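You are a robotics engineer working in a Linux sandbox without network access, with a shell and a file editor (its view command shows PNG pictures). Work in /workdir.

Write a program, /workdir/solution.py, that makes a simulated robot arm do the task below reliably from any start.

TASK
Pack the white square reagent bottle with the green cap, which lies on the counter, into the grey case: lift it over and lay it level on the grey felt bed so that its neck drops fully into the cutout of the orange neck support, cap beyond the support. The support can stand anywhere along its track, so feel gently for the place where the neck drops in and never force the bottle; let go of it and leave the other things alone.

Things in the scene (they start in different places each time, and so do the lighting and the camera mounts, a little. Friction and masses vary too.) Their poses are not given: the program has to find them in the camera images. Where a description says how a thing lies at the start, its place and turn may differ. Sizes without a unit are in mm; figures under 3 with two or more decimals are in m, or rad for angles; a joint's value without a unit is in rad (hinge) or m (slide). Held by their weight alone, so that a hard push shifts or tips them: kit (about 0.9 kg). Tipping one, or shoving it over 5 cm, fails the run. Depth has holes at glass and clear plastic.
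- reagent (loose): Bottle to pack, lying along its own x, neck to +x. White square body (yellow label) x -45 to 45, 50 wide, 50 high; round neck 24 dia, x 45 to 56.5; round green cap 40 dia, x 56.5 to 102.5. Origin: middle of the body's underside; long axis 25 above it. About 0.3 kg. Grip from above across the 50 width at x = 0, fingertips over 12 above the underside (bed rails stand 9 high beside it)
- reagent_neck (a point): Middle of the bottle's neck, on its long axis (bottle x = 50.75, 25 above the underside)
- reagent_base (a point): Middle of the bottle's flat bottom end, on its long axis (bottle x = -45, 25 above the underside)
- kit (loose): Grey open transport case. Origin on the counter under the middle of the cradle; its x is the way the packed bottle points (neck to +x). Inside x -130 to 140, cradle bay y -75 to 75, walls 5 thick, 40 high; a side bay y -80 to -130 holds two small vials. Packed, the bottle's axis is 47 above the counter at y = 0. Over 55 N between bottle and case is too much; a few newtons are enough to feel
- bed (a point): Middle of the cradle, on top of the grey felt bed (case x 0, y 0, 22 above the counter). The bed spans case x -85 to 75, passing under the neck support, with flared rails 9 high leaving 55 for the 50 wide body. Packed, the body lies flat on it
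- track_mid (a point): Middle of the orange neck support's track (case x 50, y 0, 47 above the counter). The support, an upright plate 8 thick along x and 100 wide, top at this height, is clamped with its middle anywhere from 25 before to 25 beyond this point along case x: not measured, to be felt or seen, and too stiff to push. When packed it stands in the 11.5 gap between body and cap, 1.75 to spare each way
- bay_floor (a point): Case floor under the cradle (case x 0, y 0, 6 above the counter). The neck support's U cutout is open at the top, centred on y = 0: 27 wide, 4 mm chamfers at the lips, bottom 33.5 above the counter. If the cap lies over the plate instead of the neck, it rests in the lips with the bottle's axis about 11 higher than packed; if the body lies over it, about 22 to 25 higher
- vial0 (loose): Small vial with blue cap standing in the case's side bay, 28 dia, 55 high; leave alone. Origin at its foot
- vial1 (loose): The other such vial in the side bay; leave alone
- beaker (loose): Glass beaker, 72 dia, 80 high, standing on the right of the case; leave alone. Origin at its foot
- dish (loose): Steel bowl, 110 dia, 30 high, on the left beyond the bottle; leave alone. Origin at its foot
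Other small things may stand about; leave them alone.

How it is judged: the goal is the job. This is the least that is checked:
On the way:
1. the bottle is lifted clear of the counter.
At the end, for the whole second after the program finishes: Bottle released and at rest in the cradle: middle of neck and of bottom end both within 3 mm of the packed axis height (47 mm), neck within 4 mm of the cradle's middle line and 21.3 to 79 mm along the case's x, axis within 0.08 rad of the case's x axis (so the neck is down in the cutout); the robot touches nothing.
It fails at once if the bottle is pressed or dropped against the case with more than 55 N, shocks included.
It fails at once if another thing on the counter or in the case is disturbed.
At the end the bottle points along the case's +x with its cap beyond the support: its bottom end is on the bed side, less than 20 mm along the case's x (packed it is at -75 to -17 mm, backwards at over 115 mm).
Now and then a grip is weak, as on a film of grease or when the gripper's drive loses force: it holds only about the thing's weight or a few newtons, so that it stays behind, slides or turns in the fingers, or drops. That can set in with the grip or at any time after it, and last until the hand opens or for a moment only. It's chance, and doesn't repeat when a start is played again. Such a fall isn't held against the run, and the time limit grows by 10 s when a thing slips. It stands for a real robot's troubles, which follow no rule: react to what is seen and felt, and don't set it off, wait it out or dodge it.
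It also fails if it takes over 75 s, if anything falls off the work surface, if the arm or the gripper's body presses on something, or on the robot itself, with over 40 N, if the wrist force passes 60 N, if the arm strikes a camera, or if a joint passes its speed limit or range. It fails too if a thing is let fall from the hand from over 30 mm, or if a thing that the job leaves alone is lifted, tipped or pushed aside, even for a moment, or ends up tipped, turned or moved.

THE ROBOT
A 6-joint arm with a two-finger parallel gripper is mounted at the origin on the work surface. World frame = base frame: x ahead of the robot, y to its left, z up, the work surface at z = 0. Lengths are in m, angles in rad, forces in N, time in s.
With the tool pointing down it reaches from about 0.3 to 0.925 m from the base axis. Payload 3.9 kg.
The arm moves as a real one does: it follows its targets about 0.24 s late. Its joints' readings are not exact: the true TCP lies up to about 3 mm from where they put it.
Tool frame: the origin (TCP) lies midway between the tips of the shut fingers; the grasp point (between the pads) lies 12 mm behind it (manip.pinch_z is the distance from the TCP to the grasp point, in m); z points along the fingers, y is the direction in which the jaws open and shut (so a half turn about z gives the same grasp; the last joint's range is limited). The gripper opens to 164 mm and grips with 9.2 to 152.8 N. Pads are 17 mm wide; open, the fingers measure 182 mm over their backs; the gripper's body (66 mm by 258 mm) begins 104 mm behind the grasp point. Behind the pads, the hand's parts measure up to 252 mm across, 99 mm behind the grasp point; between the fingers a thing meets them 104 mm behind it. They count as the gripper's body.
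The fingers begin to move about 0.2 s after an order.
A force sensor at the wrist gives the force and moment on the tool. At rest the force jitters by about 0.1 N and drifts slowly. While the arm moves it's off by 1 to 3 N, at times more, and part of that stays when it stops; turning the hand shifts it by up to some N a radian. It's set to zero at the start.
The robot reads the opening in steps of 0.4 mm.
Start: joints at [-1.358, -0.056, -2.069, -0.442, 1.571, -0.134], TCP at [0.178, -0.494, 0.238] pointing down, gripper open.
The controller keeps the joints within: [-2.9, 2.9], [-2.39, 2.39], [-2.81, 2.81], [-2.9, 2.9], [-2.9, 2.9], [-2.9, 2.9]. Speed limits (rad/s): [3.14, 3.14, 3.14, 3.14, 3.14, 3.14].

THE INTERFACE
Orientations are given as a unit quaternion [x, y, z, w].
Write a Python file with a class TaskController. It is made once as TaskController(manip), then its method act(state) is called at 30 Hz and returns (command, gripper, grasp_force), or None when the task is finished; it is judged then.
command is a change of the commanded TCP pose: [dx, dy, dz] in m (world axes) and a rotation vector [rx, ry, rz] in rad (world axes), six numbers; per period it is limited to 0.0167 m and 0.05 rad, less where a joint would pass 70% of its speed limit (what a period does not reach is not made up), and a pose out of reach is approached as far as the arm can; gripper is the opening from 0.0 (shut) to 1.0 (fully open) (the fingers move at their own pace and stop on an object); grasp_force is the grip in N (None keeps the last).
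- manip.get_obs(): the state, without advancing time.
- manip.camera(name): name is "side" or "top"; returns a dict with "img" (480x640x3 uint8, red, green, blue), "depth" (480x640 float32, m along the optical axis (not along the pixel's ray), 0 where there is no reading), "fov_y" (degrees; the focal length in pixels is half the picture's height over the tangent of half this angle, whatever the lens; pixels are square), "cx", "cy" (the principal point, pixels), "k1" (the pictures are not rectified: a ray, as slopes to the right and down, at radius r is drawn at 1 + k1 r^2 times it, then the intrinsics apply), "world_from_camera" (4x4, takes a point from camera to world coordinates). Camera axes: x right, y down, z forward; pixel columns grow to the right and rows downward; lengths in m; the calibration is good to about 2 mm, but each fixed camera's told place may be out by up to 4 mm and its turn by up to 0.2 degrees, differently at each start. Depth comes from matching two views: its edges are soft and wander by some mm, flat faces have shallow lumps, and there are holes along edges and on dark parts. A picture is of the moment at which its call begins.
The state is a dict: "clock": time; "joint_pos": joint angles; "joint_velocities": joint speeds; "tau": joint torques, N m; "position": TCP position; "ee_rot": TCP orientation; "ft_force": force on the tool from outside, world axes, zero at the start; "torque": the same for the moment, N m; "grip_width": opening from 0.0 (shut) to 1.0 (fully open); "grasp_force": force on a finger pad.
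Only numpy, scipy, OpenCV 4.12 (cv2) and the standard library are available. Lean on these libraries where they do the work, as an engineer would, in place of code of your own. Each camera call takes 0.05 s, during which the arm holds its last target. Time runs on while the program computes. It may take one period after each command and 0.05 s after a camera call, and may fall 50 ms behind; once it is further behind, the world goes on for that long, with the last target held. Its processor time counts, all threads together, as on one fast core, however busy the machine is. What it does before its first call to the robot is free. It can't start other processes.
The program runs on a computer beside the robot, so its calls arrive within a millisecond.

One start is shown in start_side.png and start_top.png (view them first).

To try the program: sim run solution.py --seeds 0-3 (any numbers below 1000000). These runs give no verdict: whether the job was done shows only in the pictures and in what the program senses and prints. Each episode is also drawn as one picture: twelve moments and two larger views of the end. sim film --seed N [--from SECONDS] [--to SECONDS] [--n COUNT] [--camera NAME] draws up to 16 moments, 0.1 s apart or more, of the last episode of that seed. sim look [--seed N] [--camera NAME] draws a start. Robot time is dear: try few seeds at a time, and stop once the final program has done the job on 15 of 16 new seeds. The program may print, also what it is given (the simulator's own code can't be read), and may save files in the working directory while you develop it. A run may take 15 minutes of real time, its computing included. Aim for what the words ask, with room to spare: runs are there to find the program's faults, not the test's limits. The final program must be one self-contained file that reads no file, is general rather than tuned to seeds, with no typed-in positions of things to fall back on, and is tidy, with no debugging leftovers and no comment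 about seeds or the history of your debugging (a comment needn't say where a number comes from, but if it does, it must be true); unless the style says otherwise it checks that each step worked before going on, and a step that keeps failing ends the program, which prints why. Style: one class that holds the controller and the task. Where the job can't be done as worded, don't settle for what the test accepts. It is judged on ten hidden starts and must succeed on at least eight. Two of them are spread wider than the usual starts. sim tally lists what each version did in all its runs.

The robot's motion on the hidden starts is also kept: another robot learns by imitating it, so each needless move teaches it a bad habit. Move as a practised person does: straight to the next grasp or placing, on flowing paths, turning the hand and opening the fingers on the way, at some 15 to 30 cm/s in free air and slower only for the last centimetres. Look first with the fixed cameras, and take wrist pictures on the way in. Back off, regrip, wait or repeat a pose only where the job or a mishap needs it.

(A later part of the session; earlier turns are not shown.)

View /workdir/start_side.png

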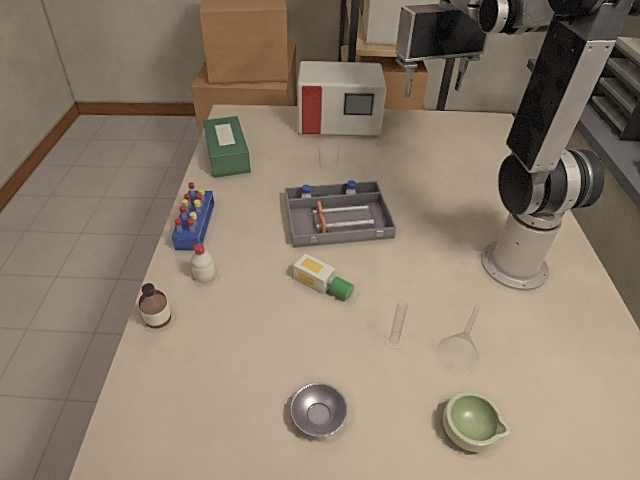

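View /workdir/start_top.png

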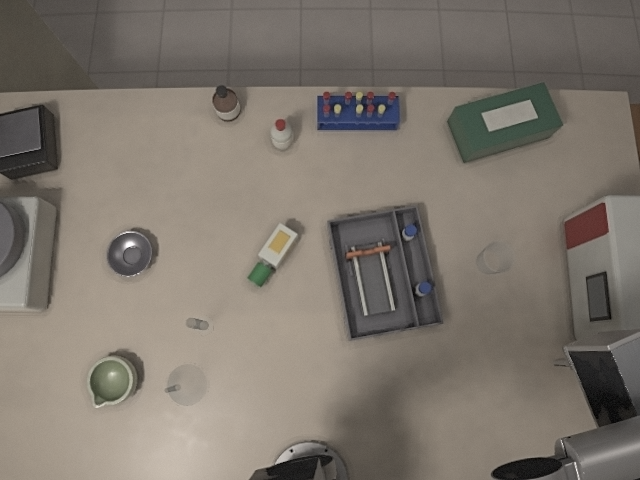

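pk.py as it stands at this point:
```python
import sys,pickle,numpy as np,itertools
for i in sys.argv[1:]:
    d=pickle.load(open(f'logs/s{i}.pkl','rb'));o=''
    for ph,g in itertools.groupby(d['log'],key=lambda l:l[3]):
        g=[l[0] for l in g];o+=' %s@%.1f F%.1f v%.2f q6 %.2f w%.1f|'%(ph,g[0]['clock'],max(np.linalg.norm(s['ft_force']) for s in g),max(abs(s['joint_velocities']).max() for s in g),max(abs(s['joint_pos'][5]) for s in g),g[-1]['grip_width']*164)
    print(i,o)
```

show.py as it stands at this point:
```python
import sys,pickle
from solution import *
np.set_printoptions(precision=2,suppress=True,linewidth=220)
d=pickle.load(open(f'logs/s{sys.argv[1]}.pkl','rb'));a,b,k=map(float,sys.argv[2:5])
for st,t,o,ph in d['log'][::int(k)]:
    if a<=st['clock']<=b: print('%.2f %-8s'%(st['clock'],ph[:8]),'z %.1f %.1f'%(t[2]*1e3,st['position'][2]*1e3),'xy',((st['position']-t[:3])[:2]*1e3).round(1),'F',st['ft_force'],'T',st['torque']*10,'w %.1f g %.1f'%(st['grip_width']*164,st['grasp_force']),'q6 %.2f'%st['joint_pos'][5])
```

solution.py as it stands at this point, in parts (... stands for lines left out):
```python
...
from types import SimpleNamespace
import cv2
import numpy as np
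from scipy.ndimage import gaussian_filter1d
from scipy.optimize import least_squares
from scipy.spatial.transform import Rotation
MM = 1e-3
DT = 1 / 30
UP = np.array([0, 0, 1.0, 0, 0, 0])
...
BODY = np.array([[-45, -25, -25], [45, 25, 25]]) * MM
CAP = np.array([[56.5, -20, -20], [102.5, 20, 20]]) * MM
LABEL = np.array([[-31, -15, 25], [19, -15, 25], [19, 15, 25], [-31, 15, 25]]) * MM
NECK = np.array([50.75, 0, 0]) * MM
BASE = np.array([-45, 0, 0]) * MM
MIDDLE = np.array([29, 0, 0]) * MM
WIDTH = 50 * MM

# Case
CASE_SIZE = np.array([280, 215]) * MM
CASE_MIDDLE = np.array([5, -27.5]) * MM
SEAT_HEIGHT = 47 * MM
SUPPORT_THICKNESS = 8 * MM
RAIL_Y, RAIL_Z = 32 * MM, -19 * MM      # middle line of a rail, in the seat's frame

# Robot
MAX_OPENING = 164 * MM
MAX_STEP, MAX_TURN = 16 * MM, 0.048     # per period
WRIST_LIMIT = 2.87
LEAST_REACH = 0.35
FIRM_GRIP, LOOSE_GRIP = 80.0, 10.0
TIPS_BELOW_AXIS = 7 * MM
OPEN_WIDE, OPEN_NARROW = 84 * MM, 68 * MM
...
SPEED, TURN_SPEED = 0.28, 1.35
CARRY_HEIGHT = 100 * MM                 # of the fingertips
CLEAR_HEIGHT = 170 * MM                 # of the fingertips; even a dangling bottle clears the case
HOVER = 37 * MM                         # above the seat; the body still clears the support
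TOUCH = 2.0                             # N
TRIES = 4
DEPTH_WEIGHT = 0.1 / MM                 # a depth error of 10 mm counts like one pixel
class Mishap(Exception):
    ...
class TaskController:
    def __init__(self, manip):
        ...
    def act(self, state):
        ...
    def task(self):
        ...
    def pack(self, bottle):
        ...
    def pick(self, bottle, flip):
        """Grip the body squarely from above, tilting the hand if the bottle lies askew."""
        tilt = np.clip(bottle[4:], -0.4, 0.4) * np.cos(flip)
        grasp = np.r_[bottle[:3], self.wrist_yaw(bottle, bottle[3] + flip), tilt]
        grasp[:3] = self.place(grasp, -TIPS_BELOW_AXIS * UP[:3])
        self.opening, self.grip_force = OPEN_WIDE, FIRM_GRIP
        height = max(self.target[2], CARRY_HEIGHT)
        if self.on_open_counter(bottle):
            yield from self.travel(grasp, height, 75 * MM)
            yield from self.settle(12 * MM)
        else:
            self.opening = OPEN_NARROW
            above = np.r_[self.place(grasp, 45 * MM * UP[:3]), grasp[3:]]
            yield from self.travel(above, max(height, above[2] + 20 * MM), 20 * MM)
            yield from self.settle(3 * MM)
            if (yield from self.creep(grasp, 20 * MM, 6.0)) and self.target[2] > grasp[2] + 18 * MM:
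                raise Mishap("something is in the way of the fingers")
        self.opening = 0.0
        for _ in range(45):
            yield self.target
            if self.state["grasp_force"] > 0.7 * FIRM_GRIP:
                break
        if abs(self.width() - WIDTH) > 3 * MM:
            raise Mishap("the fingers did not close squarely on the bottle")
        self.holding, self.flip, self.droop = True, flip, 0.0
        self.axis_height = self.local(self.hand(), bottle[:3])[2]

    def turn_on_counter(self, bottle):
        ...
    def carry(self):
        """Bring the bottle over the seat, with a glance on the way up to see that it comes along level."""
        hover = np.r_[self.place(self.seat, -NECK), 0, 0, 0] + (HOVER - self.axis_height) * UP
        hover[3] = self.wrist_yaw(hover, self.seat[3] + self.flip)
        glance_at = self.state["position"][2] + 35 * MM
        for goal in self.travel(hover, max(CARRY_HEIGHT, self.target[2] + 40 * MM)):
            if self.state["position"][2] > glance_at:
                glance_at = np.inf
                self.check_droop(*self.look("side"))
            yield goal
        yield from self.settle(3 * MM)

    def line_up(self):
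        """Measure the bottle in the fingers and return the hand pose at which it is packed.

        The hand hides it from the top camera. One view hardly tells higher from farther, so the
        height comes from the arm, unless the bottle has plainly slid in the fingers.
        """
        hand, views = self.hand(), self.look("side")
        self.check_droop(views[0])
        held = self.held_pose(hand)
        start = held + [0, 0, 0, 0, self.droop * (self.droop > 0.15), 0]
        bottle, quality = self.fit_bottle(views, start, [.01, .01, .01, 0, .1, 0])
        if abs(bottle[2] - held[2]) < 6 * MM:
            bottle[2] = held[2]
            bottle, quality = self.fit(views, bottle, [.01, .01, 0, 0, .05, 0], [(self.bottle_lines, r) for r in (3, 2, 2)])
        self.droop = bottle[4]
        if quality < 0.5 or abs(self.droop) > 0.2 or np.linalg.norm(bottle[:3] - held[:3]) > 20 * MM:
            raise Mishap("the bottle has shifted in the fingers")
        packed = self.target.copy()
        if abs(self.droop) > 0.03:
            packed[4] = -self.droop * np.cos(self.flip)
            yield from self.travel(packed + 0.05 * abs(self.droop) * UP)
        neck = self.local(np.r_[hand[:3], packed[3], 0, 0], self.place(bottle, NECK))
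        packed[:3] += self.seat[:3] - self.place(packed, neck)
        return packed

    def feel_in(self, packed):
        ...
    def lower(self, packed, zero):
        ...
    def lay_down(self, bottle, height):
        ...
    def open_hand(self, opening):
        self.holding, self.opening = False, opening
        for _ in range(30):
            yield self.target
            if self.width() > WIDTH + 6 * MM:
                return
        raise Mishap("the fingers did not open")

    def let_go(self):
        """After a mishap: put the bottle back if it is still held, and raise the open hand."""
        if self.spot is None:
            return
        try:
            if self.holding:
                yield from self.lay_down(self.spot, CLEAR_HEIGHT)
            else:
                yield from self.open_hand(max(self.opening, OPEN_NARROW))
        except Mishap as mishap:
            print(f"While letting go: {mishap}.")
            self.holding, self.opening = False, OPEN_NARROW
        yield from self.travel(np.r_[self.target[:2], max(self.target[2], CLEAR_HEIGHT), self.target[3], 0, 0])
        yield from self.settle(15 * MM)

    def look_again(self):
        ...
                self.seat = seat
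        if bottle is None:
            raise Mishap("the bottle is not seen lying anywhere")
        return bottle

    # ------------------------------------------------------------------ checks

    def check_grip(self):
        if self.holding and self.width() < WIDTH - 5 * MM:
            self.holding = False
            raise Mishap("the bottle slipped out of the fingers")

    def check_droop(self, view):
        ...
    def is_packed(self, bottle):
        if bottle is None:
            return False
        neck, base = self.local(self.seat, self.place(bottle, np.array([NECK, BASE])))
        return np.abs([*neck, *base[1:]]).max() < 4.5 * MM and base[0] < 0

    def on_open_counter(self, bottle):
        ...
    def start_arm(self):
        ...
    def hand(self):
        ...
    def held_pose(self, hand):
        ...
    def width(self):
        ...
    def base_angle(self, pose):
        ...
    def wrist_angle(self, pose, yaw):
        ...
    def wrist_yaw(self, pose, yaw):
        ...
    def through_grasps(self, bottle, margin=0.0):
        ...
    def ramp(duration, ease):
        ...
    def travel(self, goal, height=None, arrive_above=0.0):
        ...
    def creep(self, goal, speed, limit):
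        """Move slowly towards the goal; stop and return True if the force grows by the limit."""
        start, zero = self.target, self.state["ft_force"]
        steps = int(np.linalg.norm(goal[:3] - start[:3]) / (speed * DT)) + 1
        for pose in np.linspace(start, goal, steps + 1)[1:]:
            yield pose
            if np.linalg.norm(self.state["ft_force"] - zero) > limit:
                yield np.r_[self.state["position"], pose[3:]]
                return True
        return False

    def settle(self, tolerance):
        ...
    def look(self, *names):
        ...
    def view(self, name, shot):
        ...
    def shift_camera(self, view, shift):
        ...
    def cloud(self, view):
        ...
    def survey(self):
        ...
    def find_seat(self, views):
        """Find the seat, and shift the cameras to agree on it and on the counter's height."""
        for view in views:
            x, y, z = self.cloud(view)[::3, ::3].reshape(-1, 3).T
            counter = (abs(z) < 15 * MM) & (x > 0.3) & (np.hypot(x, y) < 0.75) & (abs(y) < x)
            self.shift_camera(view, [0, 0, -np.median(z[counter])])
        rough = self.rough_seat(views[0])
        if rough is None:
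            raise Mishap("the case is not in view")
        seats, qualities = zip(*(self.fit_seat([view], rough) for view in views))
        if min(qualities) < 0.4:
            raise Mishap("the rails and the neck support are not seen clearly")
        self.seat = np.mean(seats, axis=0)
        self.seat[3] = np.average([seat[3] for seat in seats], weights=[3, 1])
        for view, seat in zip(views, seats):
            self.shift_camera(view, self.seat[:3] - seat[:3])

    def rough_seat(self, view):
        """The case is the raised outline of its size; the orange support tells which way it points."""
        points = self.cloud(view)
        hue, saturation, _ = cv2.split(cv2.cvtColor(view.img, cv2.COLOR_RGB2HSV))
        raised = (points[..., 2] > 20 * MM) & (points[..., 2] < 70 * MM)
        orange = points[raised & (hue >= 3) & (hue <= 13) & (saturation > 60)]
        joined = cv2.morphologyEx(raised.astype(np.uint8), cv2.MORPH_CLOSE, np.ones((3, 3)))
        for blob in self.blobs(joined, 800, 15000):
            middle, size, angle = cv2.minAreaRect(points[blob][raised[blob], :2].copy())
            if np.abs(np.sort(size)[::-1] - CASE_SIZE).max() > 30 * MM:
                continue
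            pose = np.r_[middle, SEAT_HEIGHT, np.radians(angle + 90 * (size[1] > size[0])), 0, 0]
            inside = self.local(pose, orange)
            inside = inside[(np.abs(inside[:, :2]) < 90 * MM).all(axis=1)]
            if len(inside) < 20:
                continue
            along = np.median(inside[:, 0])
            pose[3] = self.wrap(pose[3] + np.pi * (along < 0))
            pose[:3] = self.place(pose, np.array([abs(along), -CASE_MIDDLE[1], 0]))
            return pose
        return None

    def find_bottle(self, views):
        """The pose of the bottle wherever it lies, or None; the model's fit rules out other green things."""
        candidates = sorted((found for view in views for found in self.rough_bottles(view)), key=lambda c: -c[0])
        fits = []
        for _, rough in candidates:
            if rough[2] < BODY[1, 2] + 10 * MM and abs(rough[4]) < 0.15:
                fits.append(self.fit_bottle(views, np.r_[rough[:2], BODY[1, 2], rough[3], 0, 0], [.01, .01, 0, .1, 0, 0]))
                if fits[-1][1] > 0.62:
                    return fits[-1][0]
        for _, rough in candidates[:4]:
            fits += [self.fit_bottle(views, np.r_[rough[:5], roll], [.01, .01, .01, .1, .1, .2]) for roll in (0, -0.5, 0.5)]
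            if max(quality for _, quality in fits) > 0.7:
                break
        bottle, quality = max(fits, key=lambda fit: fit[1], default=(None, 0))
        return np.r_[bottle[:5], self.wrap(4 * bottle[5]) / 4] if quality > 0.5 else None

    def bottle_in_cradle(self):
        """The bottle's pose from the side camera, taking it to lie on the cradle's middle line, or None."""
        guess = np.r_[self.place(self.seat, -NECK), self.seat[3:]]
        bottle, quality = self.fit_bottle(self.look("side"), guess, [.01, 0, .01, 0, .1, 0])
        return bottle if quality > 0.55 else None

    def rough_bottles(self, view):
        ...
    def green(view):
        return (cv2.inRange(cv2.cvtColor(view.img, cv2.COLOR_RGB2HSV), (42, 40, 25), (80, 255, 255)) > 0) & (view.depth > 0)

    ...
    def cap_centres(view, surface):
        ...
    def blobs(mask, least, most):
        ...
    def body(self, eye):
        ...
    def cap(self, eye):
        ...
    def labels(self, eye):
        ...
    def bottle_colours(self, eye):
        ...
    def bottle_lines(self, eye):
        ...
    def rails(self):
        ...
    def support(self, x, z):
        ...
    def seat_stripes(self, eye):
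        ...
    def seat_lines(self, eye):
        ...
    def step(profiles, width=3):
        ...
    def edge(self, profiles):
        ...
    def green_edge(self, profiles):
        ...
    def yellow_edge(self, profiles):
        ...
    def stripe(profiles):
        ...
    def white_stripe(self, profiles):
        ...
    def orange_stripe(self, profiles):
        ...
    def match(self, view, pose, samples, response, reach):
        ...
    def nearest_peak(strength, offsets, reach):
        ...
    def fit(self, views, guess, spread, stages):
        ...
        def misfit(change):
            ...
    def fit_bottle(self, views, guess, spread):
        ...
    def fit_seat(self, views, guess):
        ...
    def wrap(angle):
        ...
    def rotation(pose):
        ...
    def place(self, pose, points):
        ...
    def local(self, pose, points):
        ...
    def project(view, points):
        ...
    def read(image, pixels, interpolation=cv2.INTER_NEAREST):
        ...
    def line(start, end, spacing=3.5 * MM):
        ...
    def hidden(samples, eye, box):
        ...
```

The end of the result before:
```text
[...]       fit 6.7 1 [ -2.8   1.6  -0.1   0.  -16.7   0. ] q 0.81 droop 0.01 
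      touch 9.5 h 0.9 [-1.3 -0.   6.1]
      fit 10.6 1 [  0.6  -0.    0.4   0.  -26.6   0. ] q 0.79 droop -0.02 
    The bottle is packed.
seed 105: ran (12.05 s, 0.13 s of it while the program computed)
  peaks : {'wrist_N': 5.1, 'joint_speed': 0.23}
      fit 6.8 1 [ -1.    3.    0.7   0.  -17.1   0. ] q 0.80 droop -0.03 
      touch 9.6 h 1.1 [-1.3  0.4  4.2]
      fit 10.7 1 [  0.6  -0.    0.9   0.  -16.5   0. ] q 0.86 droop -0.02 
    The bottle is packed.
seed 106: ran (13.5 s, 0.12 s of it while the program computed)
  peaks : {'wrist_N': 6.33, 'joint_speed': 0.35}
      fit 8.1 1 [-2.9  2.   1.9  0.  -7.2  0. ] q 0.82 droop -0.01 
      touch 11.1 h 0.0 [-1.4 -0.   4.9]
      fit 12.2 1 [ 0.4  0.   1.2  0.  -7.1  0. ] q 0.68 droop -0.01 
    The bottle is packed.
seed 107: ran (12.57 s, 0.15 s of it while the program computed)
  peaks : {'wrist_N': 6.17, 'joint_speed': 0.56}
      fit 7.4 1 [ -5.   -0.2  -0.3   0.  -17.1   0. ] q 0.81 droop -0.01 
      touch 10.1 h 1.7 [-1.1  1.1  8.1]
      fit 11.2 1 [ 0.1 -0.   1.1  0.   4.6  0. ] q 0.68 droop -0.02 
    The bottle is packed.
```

```bash
cd /workdir; python3 pk.py 100; python3 show.py 100 11.0 13.6 3; python3 show.py 103 4.5 7.3 3; sim film --seed 100 --from 3.5 --to 18.5 --n 16
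```

```text
100  turn_on_counter@0.0 F11.6 v0.79 q6 0.35 w54.5| pick@7.3 F3.2 v1.35 q6 2.79 w50.9| carry@11.5 F4.9 v0.52 q6 2.79 w48.9| let_go@12.1 F3.5 v0.54 q6 2.79 w68.0| pick@13.5 F2.3 v0.69 q6 2.79 w50.9| carry@15.5 F6.0 v1.08 q6 2.79 w49.7| feel_in@19.3 F3.7 v0.05 q6 0.11 w49.7| open_hand@22.3 F3.5 v0.02 q6 0.10 w54.5| travel@22.6 F1.9 v0.48 q6 0.10 w68.0| settle@23.4 F1.8 v0.32 q6 0.10 w68.0| task@23.4 F2.5 v0.27 q6 0.10 w68.0|
11.03 pick     z 18.0 29.8 xy [ 0.6 -0.3] F [-0.45  0.5  -0.43] T [0.15 0.09 0.06] w 83.9 g 0.0 q6 -2.79
11.13 pick     z 18.0 23.6 xy [ 0.4 -0.3] F [-0.91  1.21 -0.61] T [0.14 0.08 0.09] w 83.9 g 0.0 q6 -2.79
11.23 pick     z 18.0 20.8 xy [ 0.5 -0.3] F [-0.7   0.77  0.06] T [0.03 0.04 0.12] w 83.9 g 0.0 q6 -2.79
11.33 pick     z 18.0 19.5 xy [ 0.5 -0.3] F [-0.28  0.97  0.02] T [0.02 0.04 0.05] w 74.8 g 0.0 q6 -2.79
11.43 pick     z 18.0 18.9 xy [ 0.4 -0.3] F [-0.08  0.56  0.01] T [0.17 0.01 0.15] w 60.5 g 0.0 q6 -2.79
11.53 carry    z 18.0 18.6 xy [ 0.4 -0.3] F [-0.83  0.15  2.39] T [-3.57  1.42  0.13] w 49.7 g 80.0 q6 -2.79
11.63 carry    z 20.9 18.7 xy [ 0.5 -0.2] F [-1.98  0.18  4.53] T [-2.48  4.43 -0.19] w 49.7 g 80.0 q6 -2.79
11.73 carry    z 31.4 18.7 xy [ 0.5 -0.2] F [0.06 1.22 0.36] T [ 0.42 -0.53  0.08] w 49.7 g 35.6 q6 -2.79
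11.83 carry    z 49.2 20.1 xy [-0.9 -0.8] F [-0.9   1.54 -3.06] T [ 0.6  -0.72  0.08] w 49.7 g 20.9 q6 -2.79
11.93 carry    z 68.8 27.5 xy [-1.7 -0.2] F [ 0.25  0.34 -2.82] T [-0.44  0.03  0.09] w 49.7 g 20.7 q6 -2.79
12.03 carry    z 86.6 41.1 xy [-2.3  5.6] F [-0.4   0.89 -3.03] T [-0.68 -0.19  0.09] w 49.7 g 20.7 q6 -2.79
12.13 let_go   z 91.0 58.0 xy [-2.4  8.6] F [-0.85  1.7   0.98] T [1.01 0.02 0.12] w 30.2 g 0.0 q6 -2.79
12.23 let_go   z 91.0 74.0 xy [-1.3  5.7] F [-1.53  0.2   2.41] T [-0.04 -0.17  0.16] w 5.2 g 0.0 q6 -2.77
12.33 let_go   z 91.0 83.4 xy [-0.7  2.9] F [-0.72 -0.07  0.62] T [-0.2   0.04  0.  ] w 3.2 g 0.0 q6 -2.75
12.43 let_go   z 91.0 87.5 xy [-0.6  1.3] F [-0.61  1.18  0.87] T [-0.12  0.02  0.06] w 15.1 g 0.0 q6 -2.74
12.53 let_go   z 91.0 89.4 xy [-0.5  0.5] F [-0.41  0.71  0.09] T [-0.05  0.12  0.13] w 29.8 g 0.0 q6 -2.74
12.63 let_go   z 91.0 90.2 xy [-0.3  0.1] F [-0.34  1.06  0.05] T [-0.06  0.07  0.13] w 44.6 g 0.0 q6 -2.74
12.73 let_go   z 91.1 90.7 xy [-0.2 -0.1] F [-0.34  0.37  0.07] T [0.05 0.11 0.08] w 59.3 g 0.0 q6 -2.74
12.83 let_go   z 93.8 90.9 xy [-0.1 -0.1] F [-0.71  0.68 -0.01] T [ 0.02 -0.01  0.08] w 66.8 g 0.0 q6 -2.74
12.93 let_go   z 104.0 91.4 xy [-0.1 -0.1] F [-0.86  0.77 -0.55] T [ 0.12 -0.07  0.08] w 68.0 g 0.0 q6 -2.74
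13.03 let_go   z 121.0 93.9 xy [-0.2 -0.3] F [-0.81  0.43 -0.95] T [ 0.11 -0.    0.2 ] w 68.0 g 0.0 q6 -2.74
13.13 let_go   z 140.0 101.5 xy [-0.2 -0.2] F [ 0.1   0.49 -0.94] T [0.03 0.09 0.06] w 68.0 g 0.0 q6 -2.74
13.23 let_go   z 157.1 114.5 xy [ 0.1 -0.1] F [-1.67  0.8  -0.3 ] T [0.   0.07 0.08] w 68.0 g 0.0 q6 -2.74
13.33 let_go   z 167.2 130.5 xy [0.5 0. ] F [-1.02  0.59 -1.44] T [ 0.16 -0.    0.07] w 68.0 g 0.0 q6 -2.74
13.43 let_go   z 170.0 146.5 xy [0.8 0.2] F [-0.68  1.57  1.35] T [ 0.09 -0.09  0.01] w 68.0 g 0.0 q6 -2.74
4.58 carry    z 23.4 18.7 xy [ 0.4 -0. ] F [-2.04  0.04  5.05] T [-1.83  3.68  0.01] w 49.7 g 80.0 q6 -0.33
4.68 carry    z 36.8 18.7 xy [ 0.  -0.1] F [ 0.13  0.32 -2.93] T [ 0.16 -0.91  0.15] w 49.7 g 80.0 q6 -0.33
4.78 carry    z 55.7 21.6 xy [-1.8 -0.5] F [-0.5   0.94 -3.45] T [0.62 0.58 0.06] w 49.7 g 25.9 q6 -0.33
4.88 carry    z 75.3 31.4 xy [-1.6  2.6] F [-0.24 -0.13 -5.18] T [0.23 0.54 0.01] w 49.7 g 80.0 q6 -0.33
4.98 carry    z 91.0 46.2 xy [-0.7 14.6] F [-0.33  0.21 -2.68] T [0.82 0.25 0.11] w 49.7 g 80.0 q6 -0.33
5.13 carry    z 98.8 71.5 xy [ 0.6 30.5] F [-1.09 -0.4  -1.91] T [0.37 0.23 0.1 ] w 49.7 g 80.0 q6 -0.34
5.23 carry    z 100.0 84.0 xy [ 1.7 48.9] F [-1.91  2.26 -3.2 ] T [1.82 2.24 0.22] w 49.7 g 80.0 q6 -0.35
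5.33 carry    z 100.0 92.9 xy [ 3.4 61.5] F [-1.51  3.01  0.23] T [2.03 0.18 0.03] w 49.7 g 80.0 q6 -0.36
5.43 carry    z 100.0 97.0 xy [ 3.9 67.5] F [ 1.06  1.89 -1.97] T [0.89 0.38 0.  ] w 49.7 g 80.0 q6 -0.39
5.53 carry    z 100.0 98.8 xy [ 4.1 70.2] F [ 0.14  1.84 -2.81] T [ 0.51  0.64 -0.06] w 49.7 g 80.0 q6 -0.42
5.63 carry    z 100.0 99.4 xy [ 4.1 71.3] F [-0.96  0.16 -2.46] T [0.15 0.41 0.1 ] w 49.7 g 80.0 q6 -0.45
5.73 carry    z 100.0 99.4 xy [ 3.9 71.8] F [-0.44  2.23 -2.68] T [0.15 0.48 0.06] w 49.7 g 80.0 q6 -0.49
5.83 carry    z 100.0 99.5 xy [ 4.  72.1] F [-0.67  0.63 -2.96] T [ 0.09  0.47 -0.04] w 49.7 g 80.0 q6 -0.52
5.93 carry    z 100.0 99.6 xy [ 4.1 72.2] F [-0.31  2.67 -2.1 ] T [-0.02  0.2   0.03] w 49.7 g 80.0 q6 -0.56
6.03 carry    z 100.0 99.6 xy [ 4.1 72.4] F [ 0.16 -0.56 -2.67] T [-0.08  0.39  0.09] w 49.7 g 80.0 q6 -0.59
6.13 carry    z 100.0 99.5 xy [ 3.7 72.6] F [-0.78  0.7  -2.12] T [-0.04  0.67  0.06] w 49.7 g 80.0 q6 -0.63
6.23 carry    z 100.0 99.6 xy [ 3.6 72.8] F [-0.83  0.2  -2.43] T [ 0.01  0.44 -0.04] w 49.7 g 80.0 q6 -0.66
6.33 carry    z 99.7 99.7 xy [ 3.7 72.9] F [-0.32 -0.38 -3.9 ] T [-0.1   0.46 -0.07] w 49.7 g 80.0 q6 -0.70
6.43 carry    z 98.0 99.8 xy [ 3.7 71.6] F [ 0.55  0.14 -2.99] T [-0.03  0.54 -0.05] w 49.7 g 80.0 q6 -0.73
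6.53 carry    z 94.2 99.5 xy [ 3.5 63.2] F [ 1.06  0.2  -1.72] T [-0.51  0.37  0.03] w 49.7 g 80.0 q6 -0.76
6.63 carry    z 88.8 98.0 xy [ 2.5 46.2] F [-0.2  -1.37 -2.42] T [-1.65  0.31  0.07] w 49.7 g 80.0 q6 -0.78
6.73 carry    z 83.5 95.0 xy [ 1.2 27. ] F [ 0.14 -2.65 -1.38] T [-2.38  0.53 -0.03] w 49.7 g 80.0 q6 -0.81
6.83 carry    z 79.7 91.0 xy [ 0.5 13.3] F [-0.6  -1.84 -1.8 ] T [-2.07  0.37  0.15] w 49.7 g 80.0 q6 -0.82
6.93 carry    z 78.0 86.3 xy [0.1 6.1] F [ 0.29 -0.49 -3.73] T [-1.2   0.59  0.05] w 49.7 g 80.0 q6 -0.83
7.03 carry    z 77.7 82.8 xy [0.4 2.5] F [-0.07 -0.52 -2.96] T [-0.63  0.46 -0.09] w 49.7 g 80.0 q6 -0.83
7.13 carry    z 77.7 80.7 xy [0.8 0.8] F [-0.24  0.22 -2.22] T [-0.32  0.24  0.09] w 49.7 g 80.0 q6 -0.83
7.28 line_up  z 78.4 78.8 xy [0.5 0.2] F [ 0.11  0.18 -2.75] T [-0.03  0.5   0.06] w 49.7 g 80.0 q6 -0.83
picture: /workdir/pics/part_0_100.png
```

View /workdir/pics/part_0_100.png

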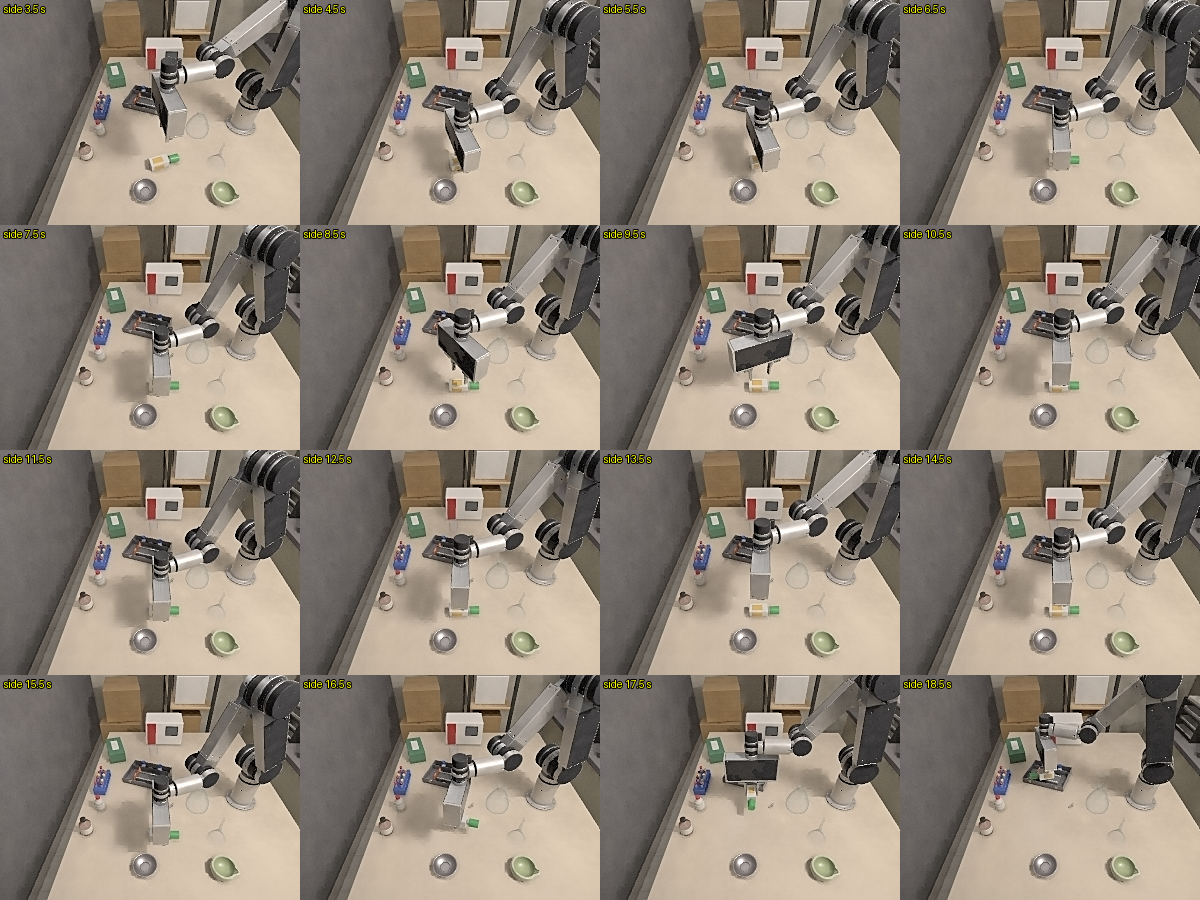

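```bash
cd /workdir; cat > edit.py <<'E'
s=open('solution.py').read()
def rep(a,b):
    global s
    assert s.count(a)==1,a
    s=s.replace(a,b)
rep('''        for _ in range(45):
            yield self.target
            if self.state["grasp_force"] > 0.7 * FIRM_GRIP:
                break
        if abs(self.width() - WIDTH) > 3 * MM:
            raise Mishap("the fingers did not close squarely on the bottle")
''','''        for _ in range(24):
            yield self.target
            if self.grip_is_firm() and self.width() < WIDTH + 3 * MM:
                break
        if not self.grip_is_firm() or abs(self.width() - WIDTH) > 3 * MM:
            raise Mishap("the fingers did not close firmly and squarely on the bottle")
''')
a=s.index('        """Bring the bottle over the seat');b=s.index("        yield from self.settle(3 * MM)\n\n    def line_up")
s=s[:a]+'''        """Bring the bottle over the seat, glancing at it on the way up and whenever the grip falters."""
        hover = np.r_[self.place(self.seat, -NECK), 0, 0, 0] + (HOVER - self.axis_height) * UP
        hover[3] = self.wrist_yaw(hover, self.seat[3] + self.flip)
        off_the_ground, glance_due = self.state["position"][2] + 35 * MM, 0.0
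        for goal in self.travel(hover, max(CARRY_HEIGHT, self.target[2] + 40 * MM)):
            clock = self.state["clock"]
            if not self.grip_is_firm():
                glance_due = min(glance_due, clock + 0.1)
            if clock >= glance_due and self.state["position"][2] > off_the_ground:
                off_the_ground, glance_due = -np.inf, np.inf
                self.check_droop(*self.look("side"))
            yield goal
'''+s[b:]
rep('''    def check_grip(self):''','''    def grip_is_firm(self):
        return self.state["grasp_force"] > 0.7 * self.grip_force

    def check_grip(self):''')
rep('''            if self.width() > WIDTH + 6 * MM:
''','''            if self.state["grasp_force"] < 1 and abs(self.width() - WIDTH) > 4 * MM:
''')
rep('''            if self.holding:
                yield from self.lay_down''','''            if self.holding:
                yield from 3 * [np.r_[self.state["position"][:2], self.target[2:]]]     # brake
                yield from self.lay_down''')
rep("if abs(self.droop) > 0.03:","if not -0.05 < self.droop < 0.025:")
rep("< 4.5 * MM and base[0] < 0","< 4.5 * MM and base[0] < 0 and abs(bottle[5]) < 0.1")
rep('''self.look("side"), guess, [.01, 0, .01, 0, .1, 0])''','''self.look("side"), guess, [.01, 0, .01, 0, .1, .03])''')
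rep('''        rough = self.rough_seat(views[0])
        if rough is None:''','''        rough = next((seat for view in views for seat in self.rough_seats(view)), None)
        if rough is None:''')
rep("def rough_seat(","def rough_seats(")
rep("            return pose\n        return None\n","            yield pose\n")
rep('''            bottle, quality = self.fit(views, bottle, [.01, .01, 0, 0, .05, 0], [(self.bottle_lines, r) for r in (3, 2, 2)])
''','''            stages = [(self.bottle_lines, reach) for reach in (3, 2, 2)]
            bottle, quality = self.fit(views, bottle, [.01, .01, 0, 0, .05, 0], stages)
''')
rep('''                fits.append(self.fit_bottle(views, np.r_[rough[:2], BODY[1, 2], rough[3], 0, 0], [.01, .01, 0, .1, 0, 0]))
''','''                flat = np.r_[rough[:2], BODY[1, 2], rough[3], 0, 0]
                fits.append(self.fit_bottle(views, flat, [.01, .01, 0, .1, 0, 0]))
''')
rep('''            fits += [self.fit_bottle(views, np.r_[rough[:5], roll], [.01, .01, .01, .1, .1, .2]) for roll in (0, -0.5, 0.5)]
''','''            for roll in (0, -0.5, 0.5):
                fits.append(self.fit_bottle(views, np.r_[rough[:5], roll], [.01, .01, .01, .1, .1, .2]))
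''')
rep('''        return (cv2.inRange(cv2.cvtColor(view.img, cv2.COLOR_RGB2HSV), (42, 40, 25), (80, 255, 255)) > 0) & (view.depth > 0)''','''        hsv = cv2.cvtColor(view.img, cv2.COLOR_RGB2HSV)
        return (cv2.inRange(hsv, (42, 40, 25), (80, 255, 255)) > 0) & (view.depth > 0)''')
rep("CASE_MIDDLE = np.array([5, -27.5]) * MM\n","CRADLE_Y = 27.5 * MM                    # from the middle of the case's outline\n")
rep("-CASE_MIDDLE[1]","CRADLE_Y")
open('solution.py','w').write(s)
E
python3 edit.py
cat > t5.py <<'E'
from solution import *
import pickle,glob
np.set_printoptions(precision=1,suppress=True,linewidth=200)
class M:
    def camera(s,n): return s.d[n]
for f in sorted(glob.glob('logs/s*.pkl')):
    L=pickle.load(open(f,'rb'));m=M();m.d={x[0]:x[1] for x in L['shots'][:2]};s=TaskController(m);s.survey()
    m.d={x[0]:x[1] for x in L['shots'][-2:]};b=s.bottle_in_cradle()
    g=[l[0]['grasp_force'] for l in L['log'] if l[3] in('carry','feel_in')]
    print(f,s.is_packed(b),None if b is None else (s.local(s.seat,s.place(b,np.array([NECK,BASE]))).ravel()[[0,2,5]]*1e3,round(b[5],3)),'min grip %.0f'%min(g))
E
python3 t5.py
cat solution.py > per.py; cat >> per.py <<'E'
import pickle
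_B=TaskController
class TaskController(_B):
    def fit(s,*a):
        r=super().fit(*a); s.q.append(round(float(r[1]),2)); return r
    def act(s,st):
        s.state=st;s.start_arm();s.q=[]
        try:
            b=s.survey(); print('R',b[[0,1,3]].round(2),s.seat[[0,1,3]].round(2),s.q,s.on_open_counter(b),len(s.through_grasps(b)))
        except Mishap as e: print('R FAIL',e,s.q)
E
sim run per.py --seeds 200-259 | grep -e ' R ' -e Error
```

```text
logs/s0.pkl True (array([1.3, 0.7, 0.7]), np.float64(-0.047)) min grip 80
logs/s1.pkl True (array([ 1.4,  2.2, -0.1]), np.float64(-0.049)) min grip 80
logs/s100.pkl True (array([1.2, 1.6, 0. ]), np.float64(-0.033)) min grip 20
logs/s101.pkl True (array([0.9, 1.6, 0.5]), np.float64(-0.024)) min grip 80
logs/s102.pkl True (array([0.2, 1.8, 1.5]), np.float64(-0.022)) min grip 80
logs/s103.pkl True (array([0.4, 1.9, 0.5]), np.float64(-0.005)) min grip 23
logs/s104.pkl True (array([0.5, 2.2, 0.3]), np.float64(-0.029)) min grip 80
logs/s105.pkl True (array([0.6, 1.8, 0.2]), np.float64(-0.01)) min grip 80
logs/s106.pkl True (array([0.5, 1.5, 0.8]), np.float64(-0.061)) min grip 80
logs/s107.pkl True (array([0.1, 1.4, 1.9]), np.float64(-0.034)) min grip 80
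logs/s12.pkl True (array([0.6, 0.4, 1. ]), np.float64(-0.024)) min grip 80
logs/s15.pkl True (array([0.4, 0.9, 0.9]), np.float64(-0.031)) min grip 80
logs/s2.pkl True (array([1.2, 0.5, 0.3]), np.float64(-0.022)) min grip 80
logs/s20.pkl True (array([0.4, 1.5, 0.8]), np.float64(-0.018)) min grip 80
logs/s21.pkl True (array([-1.8,  0.8,  0.7]), np.float64(-0.037)) min grip 80
logs/s22.pkl True (array([-0.4,  2.4,  1.3]), np.float64(-0.021)) min grip 80
logs/s23.pkl True (array([-0.1,  1.8,  1.7]), np.float64(-0.035)) min grip 0
logs/s24.pkl True (array([0.6, 1.8, 1. ]), np.float64(-0.003)) min grip 0
logs/s25.pkl False (array([ 0.4,  0.9, -0.9]), np.float64(0.177)) min grip 0
logs/s26.pkl True (array([ 1.1,  2.2, -0.1]), np.float64(-0.036)) min grip 0
logs/s27.pkl True (array([ 0.8,  1.9, -0.2]), np.float64(-0.012)) min grip 0
logs/s28.pkl True (array([0.3, 2.3, 1.4]), np.float64(-0.029)) min grip 42
logs/s29.pkl True (array([-0.8,  0.7,  0.7]), np.float64(-0.04)) min grip 0
logs/s3.pkl True (array([0.5, 1.5, 0.6]), np.float64(-0.019)) min grip 80
logs/s30.pkl True (array([ 0.2, -0.3,  0.4]), np.float64(-0.016)) min grip 80
logs/s31.pkl True (array([1.4, 2.2, 1.7]), np.float64(-0.037)) min grip 9
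logs/s32.pkl True (array([-0.1,  1.3, -0.1]), np.float64(-0.037)) min grip 9
logs/s4.pkl True (array([0.6, 0.8, 0.9]), np.float64(-0.026)) min grip 80
logs/s5.pkl True (array([ 1.5,  0.1, -0.8]), np.float64(-0.033)) min grip 80
logs/s6.pkl True (array([2.1, 2.3, 0.8]), np.float64(-0.048)) min grip 80
logs/s7.pkl True (array([0.8, 0.9, 0.1]), np.float64(-0.03)) min grip 80
logs/s8.pkl False (array([1.2, 1.2, 1.7]), np.float64(0.182)) min grip 80
logs/s9.pkl True (array([ 1.8,  1.4, -0.1]), np.float64(-0.01)) min grip 80
    R [0.6  0.21 1.6 ] [ 0.65 -0.13 -0.23] [1.0, 1.0, 0.75] True 1
    R [0.46 0.21 0.4 ] [ 0.6  -0.05  0.06] [1.0, 1.0, 0.82] True 1
    R [ 0.53  0.17 -3.2 ] [ 0.58 -0.07  0.13] [0.97, 1.0, 0.77] True 1
    R [0.48 0.25 0.79] [ 0.57 -0.21 -0.18] [0.97, 0.95, 0.75] True 2
    R [0.52 0.14 2.66] [ 0.6  -0.07 -0.19] [1.0, 1.0, 0.78] True 1
    R [0.62 0.31 1.98] [ 0.65 -0.17 -0.22] [0.97, 1.0, 0.72] True 1
    R [ 0.58  0.24 -1.02] [ 0.67 -0.05 -0.13] [1.0, 1.0, 0.77] True 1
    R [0.64 0.26 1.93] [ 0.68 -0.07  0.06] [0.99, 1.0, 0.79] True 1
    R [0.62 0.08 1.18] [ 0.57 -0.17  0.03] [1.0, 0.99, 0.72] True 2
    R [ 0.57  0.24 -0.6 ] [ 0.6  -0.08 -0.34] [0.96, 1.0, 0.83] True 1
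    R [ 0.55  0.25 -2.25] [ 0.57 -0.03  0.08] [1.0, 1.0, 0.84] True 1
    R [0.6  0.32 1.73] [ 0.59 -0.15  0.1 ] [0.96, 1.0, 0.7] True 2
    R [ 0.61  0.26 -2.29] [ 0.55 -0.16  0.2 ] [0.99, 1.0, 0.81] True 2
    R [0.6  0.19 1.44] [ 0.55 -0.06 -0.07] [0.94, 1.0, 0.76] True 1
    R [0.61 0.18 2.69] [ 0.59 -0.21  0.28] [0.93, 1.0, 0.59, 0.59, 0.64, 0.64, 0.64, 0.64, 0.6, 0.42] False 2
    R [ 0.58  0.18 -1.5 ] [ 0.68 -0.22  0.25] [0.97, 1.0, 0.79] True 2
    R [ 0.46  0.33 -2.65] [ 0.59 -0.01  0.07] [0.97, 1.0, 0.76] True 0
    R [0.6  0.17 1.13] [ 0.62 -0.04  0.11] [1.0, 1.0, 0.81] True 2
    R [ 0.59  0.35 -1.47] [0.63 0.01 0.1 ] [0.97, 1.0, 0.87] True 1
    R [0.57 0.29 1.25] [ 0.56 -0.08  0.34] [1.0, 1.0, 0.8] True 2
    R [ 0.58  0.31 -2.18] [ 0.53 -0.1   0.29] [0.95, 1.0, 0.74] True 2
    R [ 0.6   0.12 -1.37] [ 0.63 -0.09  0.12] [0.97, 0.99, 0.86] True 2
    R [0.53 0.33 2.88] [ 0.6  -0.19  0.26] [1.0, 1.0, 0.55, 0.55, 0.72, 0.76, 0.47] False 2
    R [0.49 0.17 1.64] [ 0.63 -0.02 -0.14] [0.99, 0.96, 0.75] True 1
    R [0.47 0.23 1.61] [ 0.62 -0.26 -0.27] [1.0, 1.0, 0.76] True 1
    R [0.48 0.2  2.47] [ 0.6  -0.08 -0.19] [0.95, 1.0, 0.78] True 1
    R [0.54 0.21 1.79] [ 0.59 -0.18  0.23] [0.96, 1.0, 0.74] True 2
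    R [ 0.52  0.26 -2.91] [ 0.66 -0.21 -0.09] [0.99, 1.0, 0.59, 0.58, 0.71, 0.71, 0.4] False 1
    R [ 0.51  0.14 -2.18] [ 0.6  -0.25 -0.15] [0.86, 0.99, 0.78] True 2
    R [0.54 0.26 0.37] [ 0.69 -0.19 -0.14] [1.0, 1.0, 0.8] True 1
    R [ 0.51  0.23 -1.37] [ 0.5  -0.03  0.34] [0.97, 1.0, 0.79] True 2
    R [ 0.65  0.21 -0.5 ] [ 0.48  0.02 -0.06] [1.0, 1.0, 0.82] True 1
    R [0.53 0.16 1.03] [ 0.55 -0.03 -0.16] [0.99, 1.0, 0.82] True 1
    R [0.57 0.2  1.03] [ 0.51 -0.2  -0.03] [0.97, 1.0, 0.73] True 2
    R [0.62 0.28 1.82] [ 0.5  -0.02 -0.14] [1.0, 1.0, 0.78] True 1
    R [0.52 0.36 2.3 ] [ 0.55 -0.25 -0.28] [1.0, 1.0, 0.78] True 2
    R [0.48 0.2  2.88] [ 0.53 -0.18  0.16] [0.99, 1.0, 0.8] True 2
    R [0.46 0.07 1.97] [ 0.69 -0.07  0.2 ] [0.95, 1.0, 0.81] True 2
    R [ 0.61  0.21 -1.21] [ 0.52 -0.03  0.07] [1.0, 1.0, 0.76] True 1
    R [ 0.53  0.16 -1.66] [ 0.49 -0.19 -0.06] [1.0, 0.97, 0.72] True 2
    R [ 0.48  0.38 -2.18] [ 0.66 -0.13 -0.06] [1.0, 1.0, 0.72] True 1
    R [0.48 0.14 0.4 ] [ 0.52 -0.2  -0.05] [0.89, 0.97, 0.7] True 1
    R [ 0.45  0.38 -1.32] [ 0.5  -0.14 -0.26] [0.96, 1.0, 0.72] True 1
    R [ 0.51  0.24 -1.52] [ 0.65 -0.17  0.29] [0.96, 1.0, 0.71] True 2
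    R [0.46 0.11 1.67] [ 0.59 -0.23  0.11] [0.96, 1.0, 0.79] True 2
    R [ 0.48  0.39 -2.4 ] [ 0.63 -0.03 -0.27] [1.0, 1.0, 0.71] True 0
    R [ 0.41  0.33 -1.35] [ 0.51 -0.06  0.16] [0.97, 1.0, 0.78] True 2
    R [0.49 0.19 2.04] [ 0.49 -0.18  0.05] [1.0, 1.0, 0.79] True 2
    R [ 0.43  0.23 -1.5 ] [ 0.65 -0.01  0.19] [1.0, 1.0, 0.72] True 2
    R [ 0.54  0.18 -2.29] [ 0.7  -0.14 -0.32] [1.0, 1.0, 0.78] True 1
    R [0.59 0.11 3.  ] [ 0.6  -0.1  -0.19] [1.0, 1.0, 0.77] True 0
    R [0.64 0.07 2.35] [ 0.49 -0.05 -0.08] [0.96, 1.0, 0.75] False 1
    R [ 0.59  0.2  -2.19] [ 0.56 -0.04  0.05] [1.0, 0.99, 0.73] True 1
    R [ 0.58  0.29 -1.43] [ 0.46 -0.09  0.14] [0.97, 1.0, 0.78] True 2
    R [0.58 0.26 0.27] [ 0.56 -0.17 -0.22] [0.95, 0.99, 0.78] True 1
    R [ 0.51  0.23 -2.03] [ 0.55 -0.02  0.06] [0.99, 1.0, 0.79] True 1
    R [0.5  0.21 1.26] [ 0.55  0.04 -0.02] [1.0, 1.0, 0.76] True 1
    R [ 0.55  0.32 -0.49] [ 0.62 -0.15  0.3 ] [1.0, 1.0, 0.83] True 2
    R [0.49 0.33 1.24] [ 0.62 -0.07 -0.27] [0.97, 1.0, 0.82] True 1
    R [ 0.57  0.27 -1.51] [ 0.47 -0.18  0.11] [0.97, 1.0, 0.78] True 2
```

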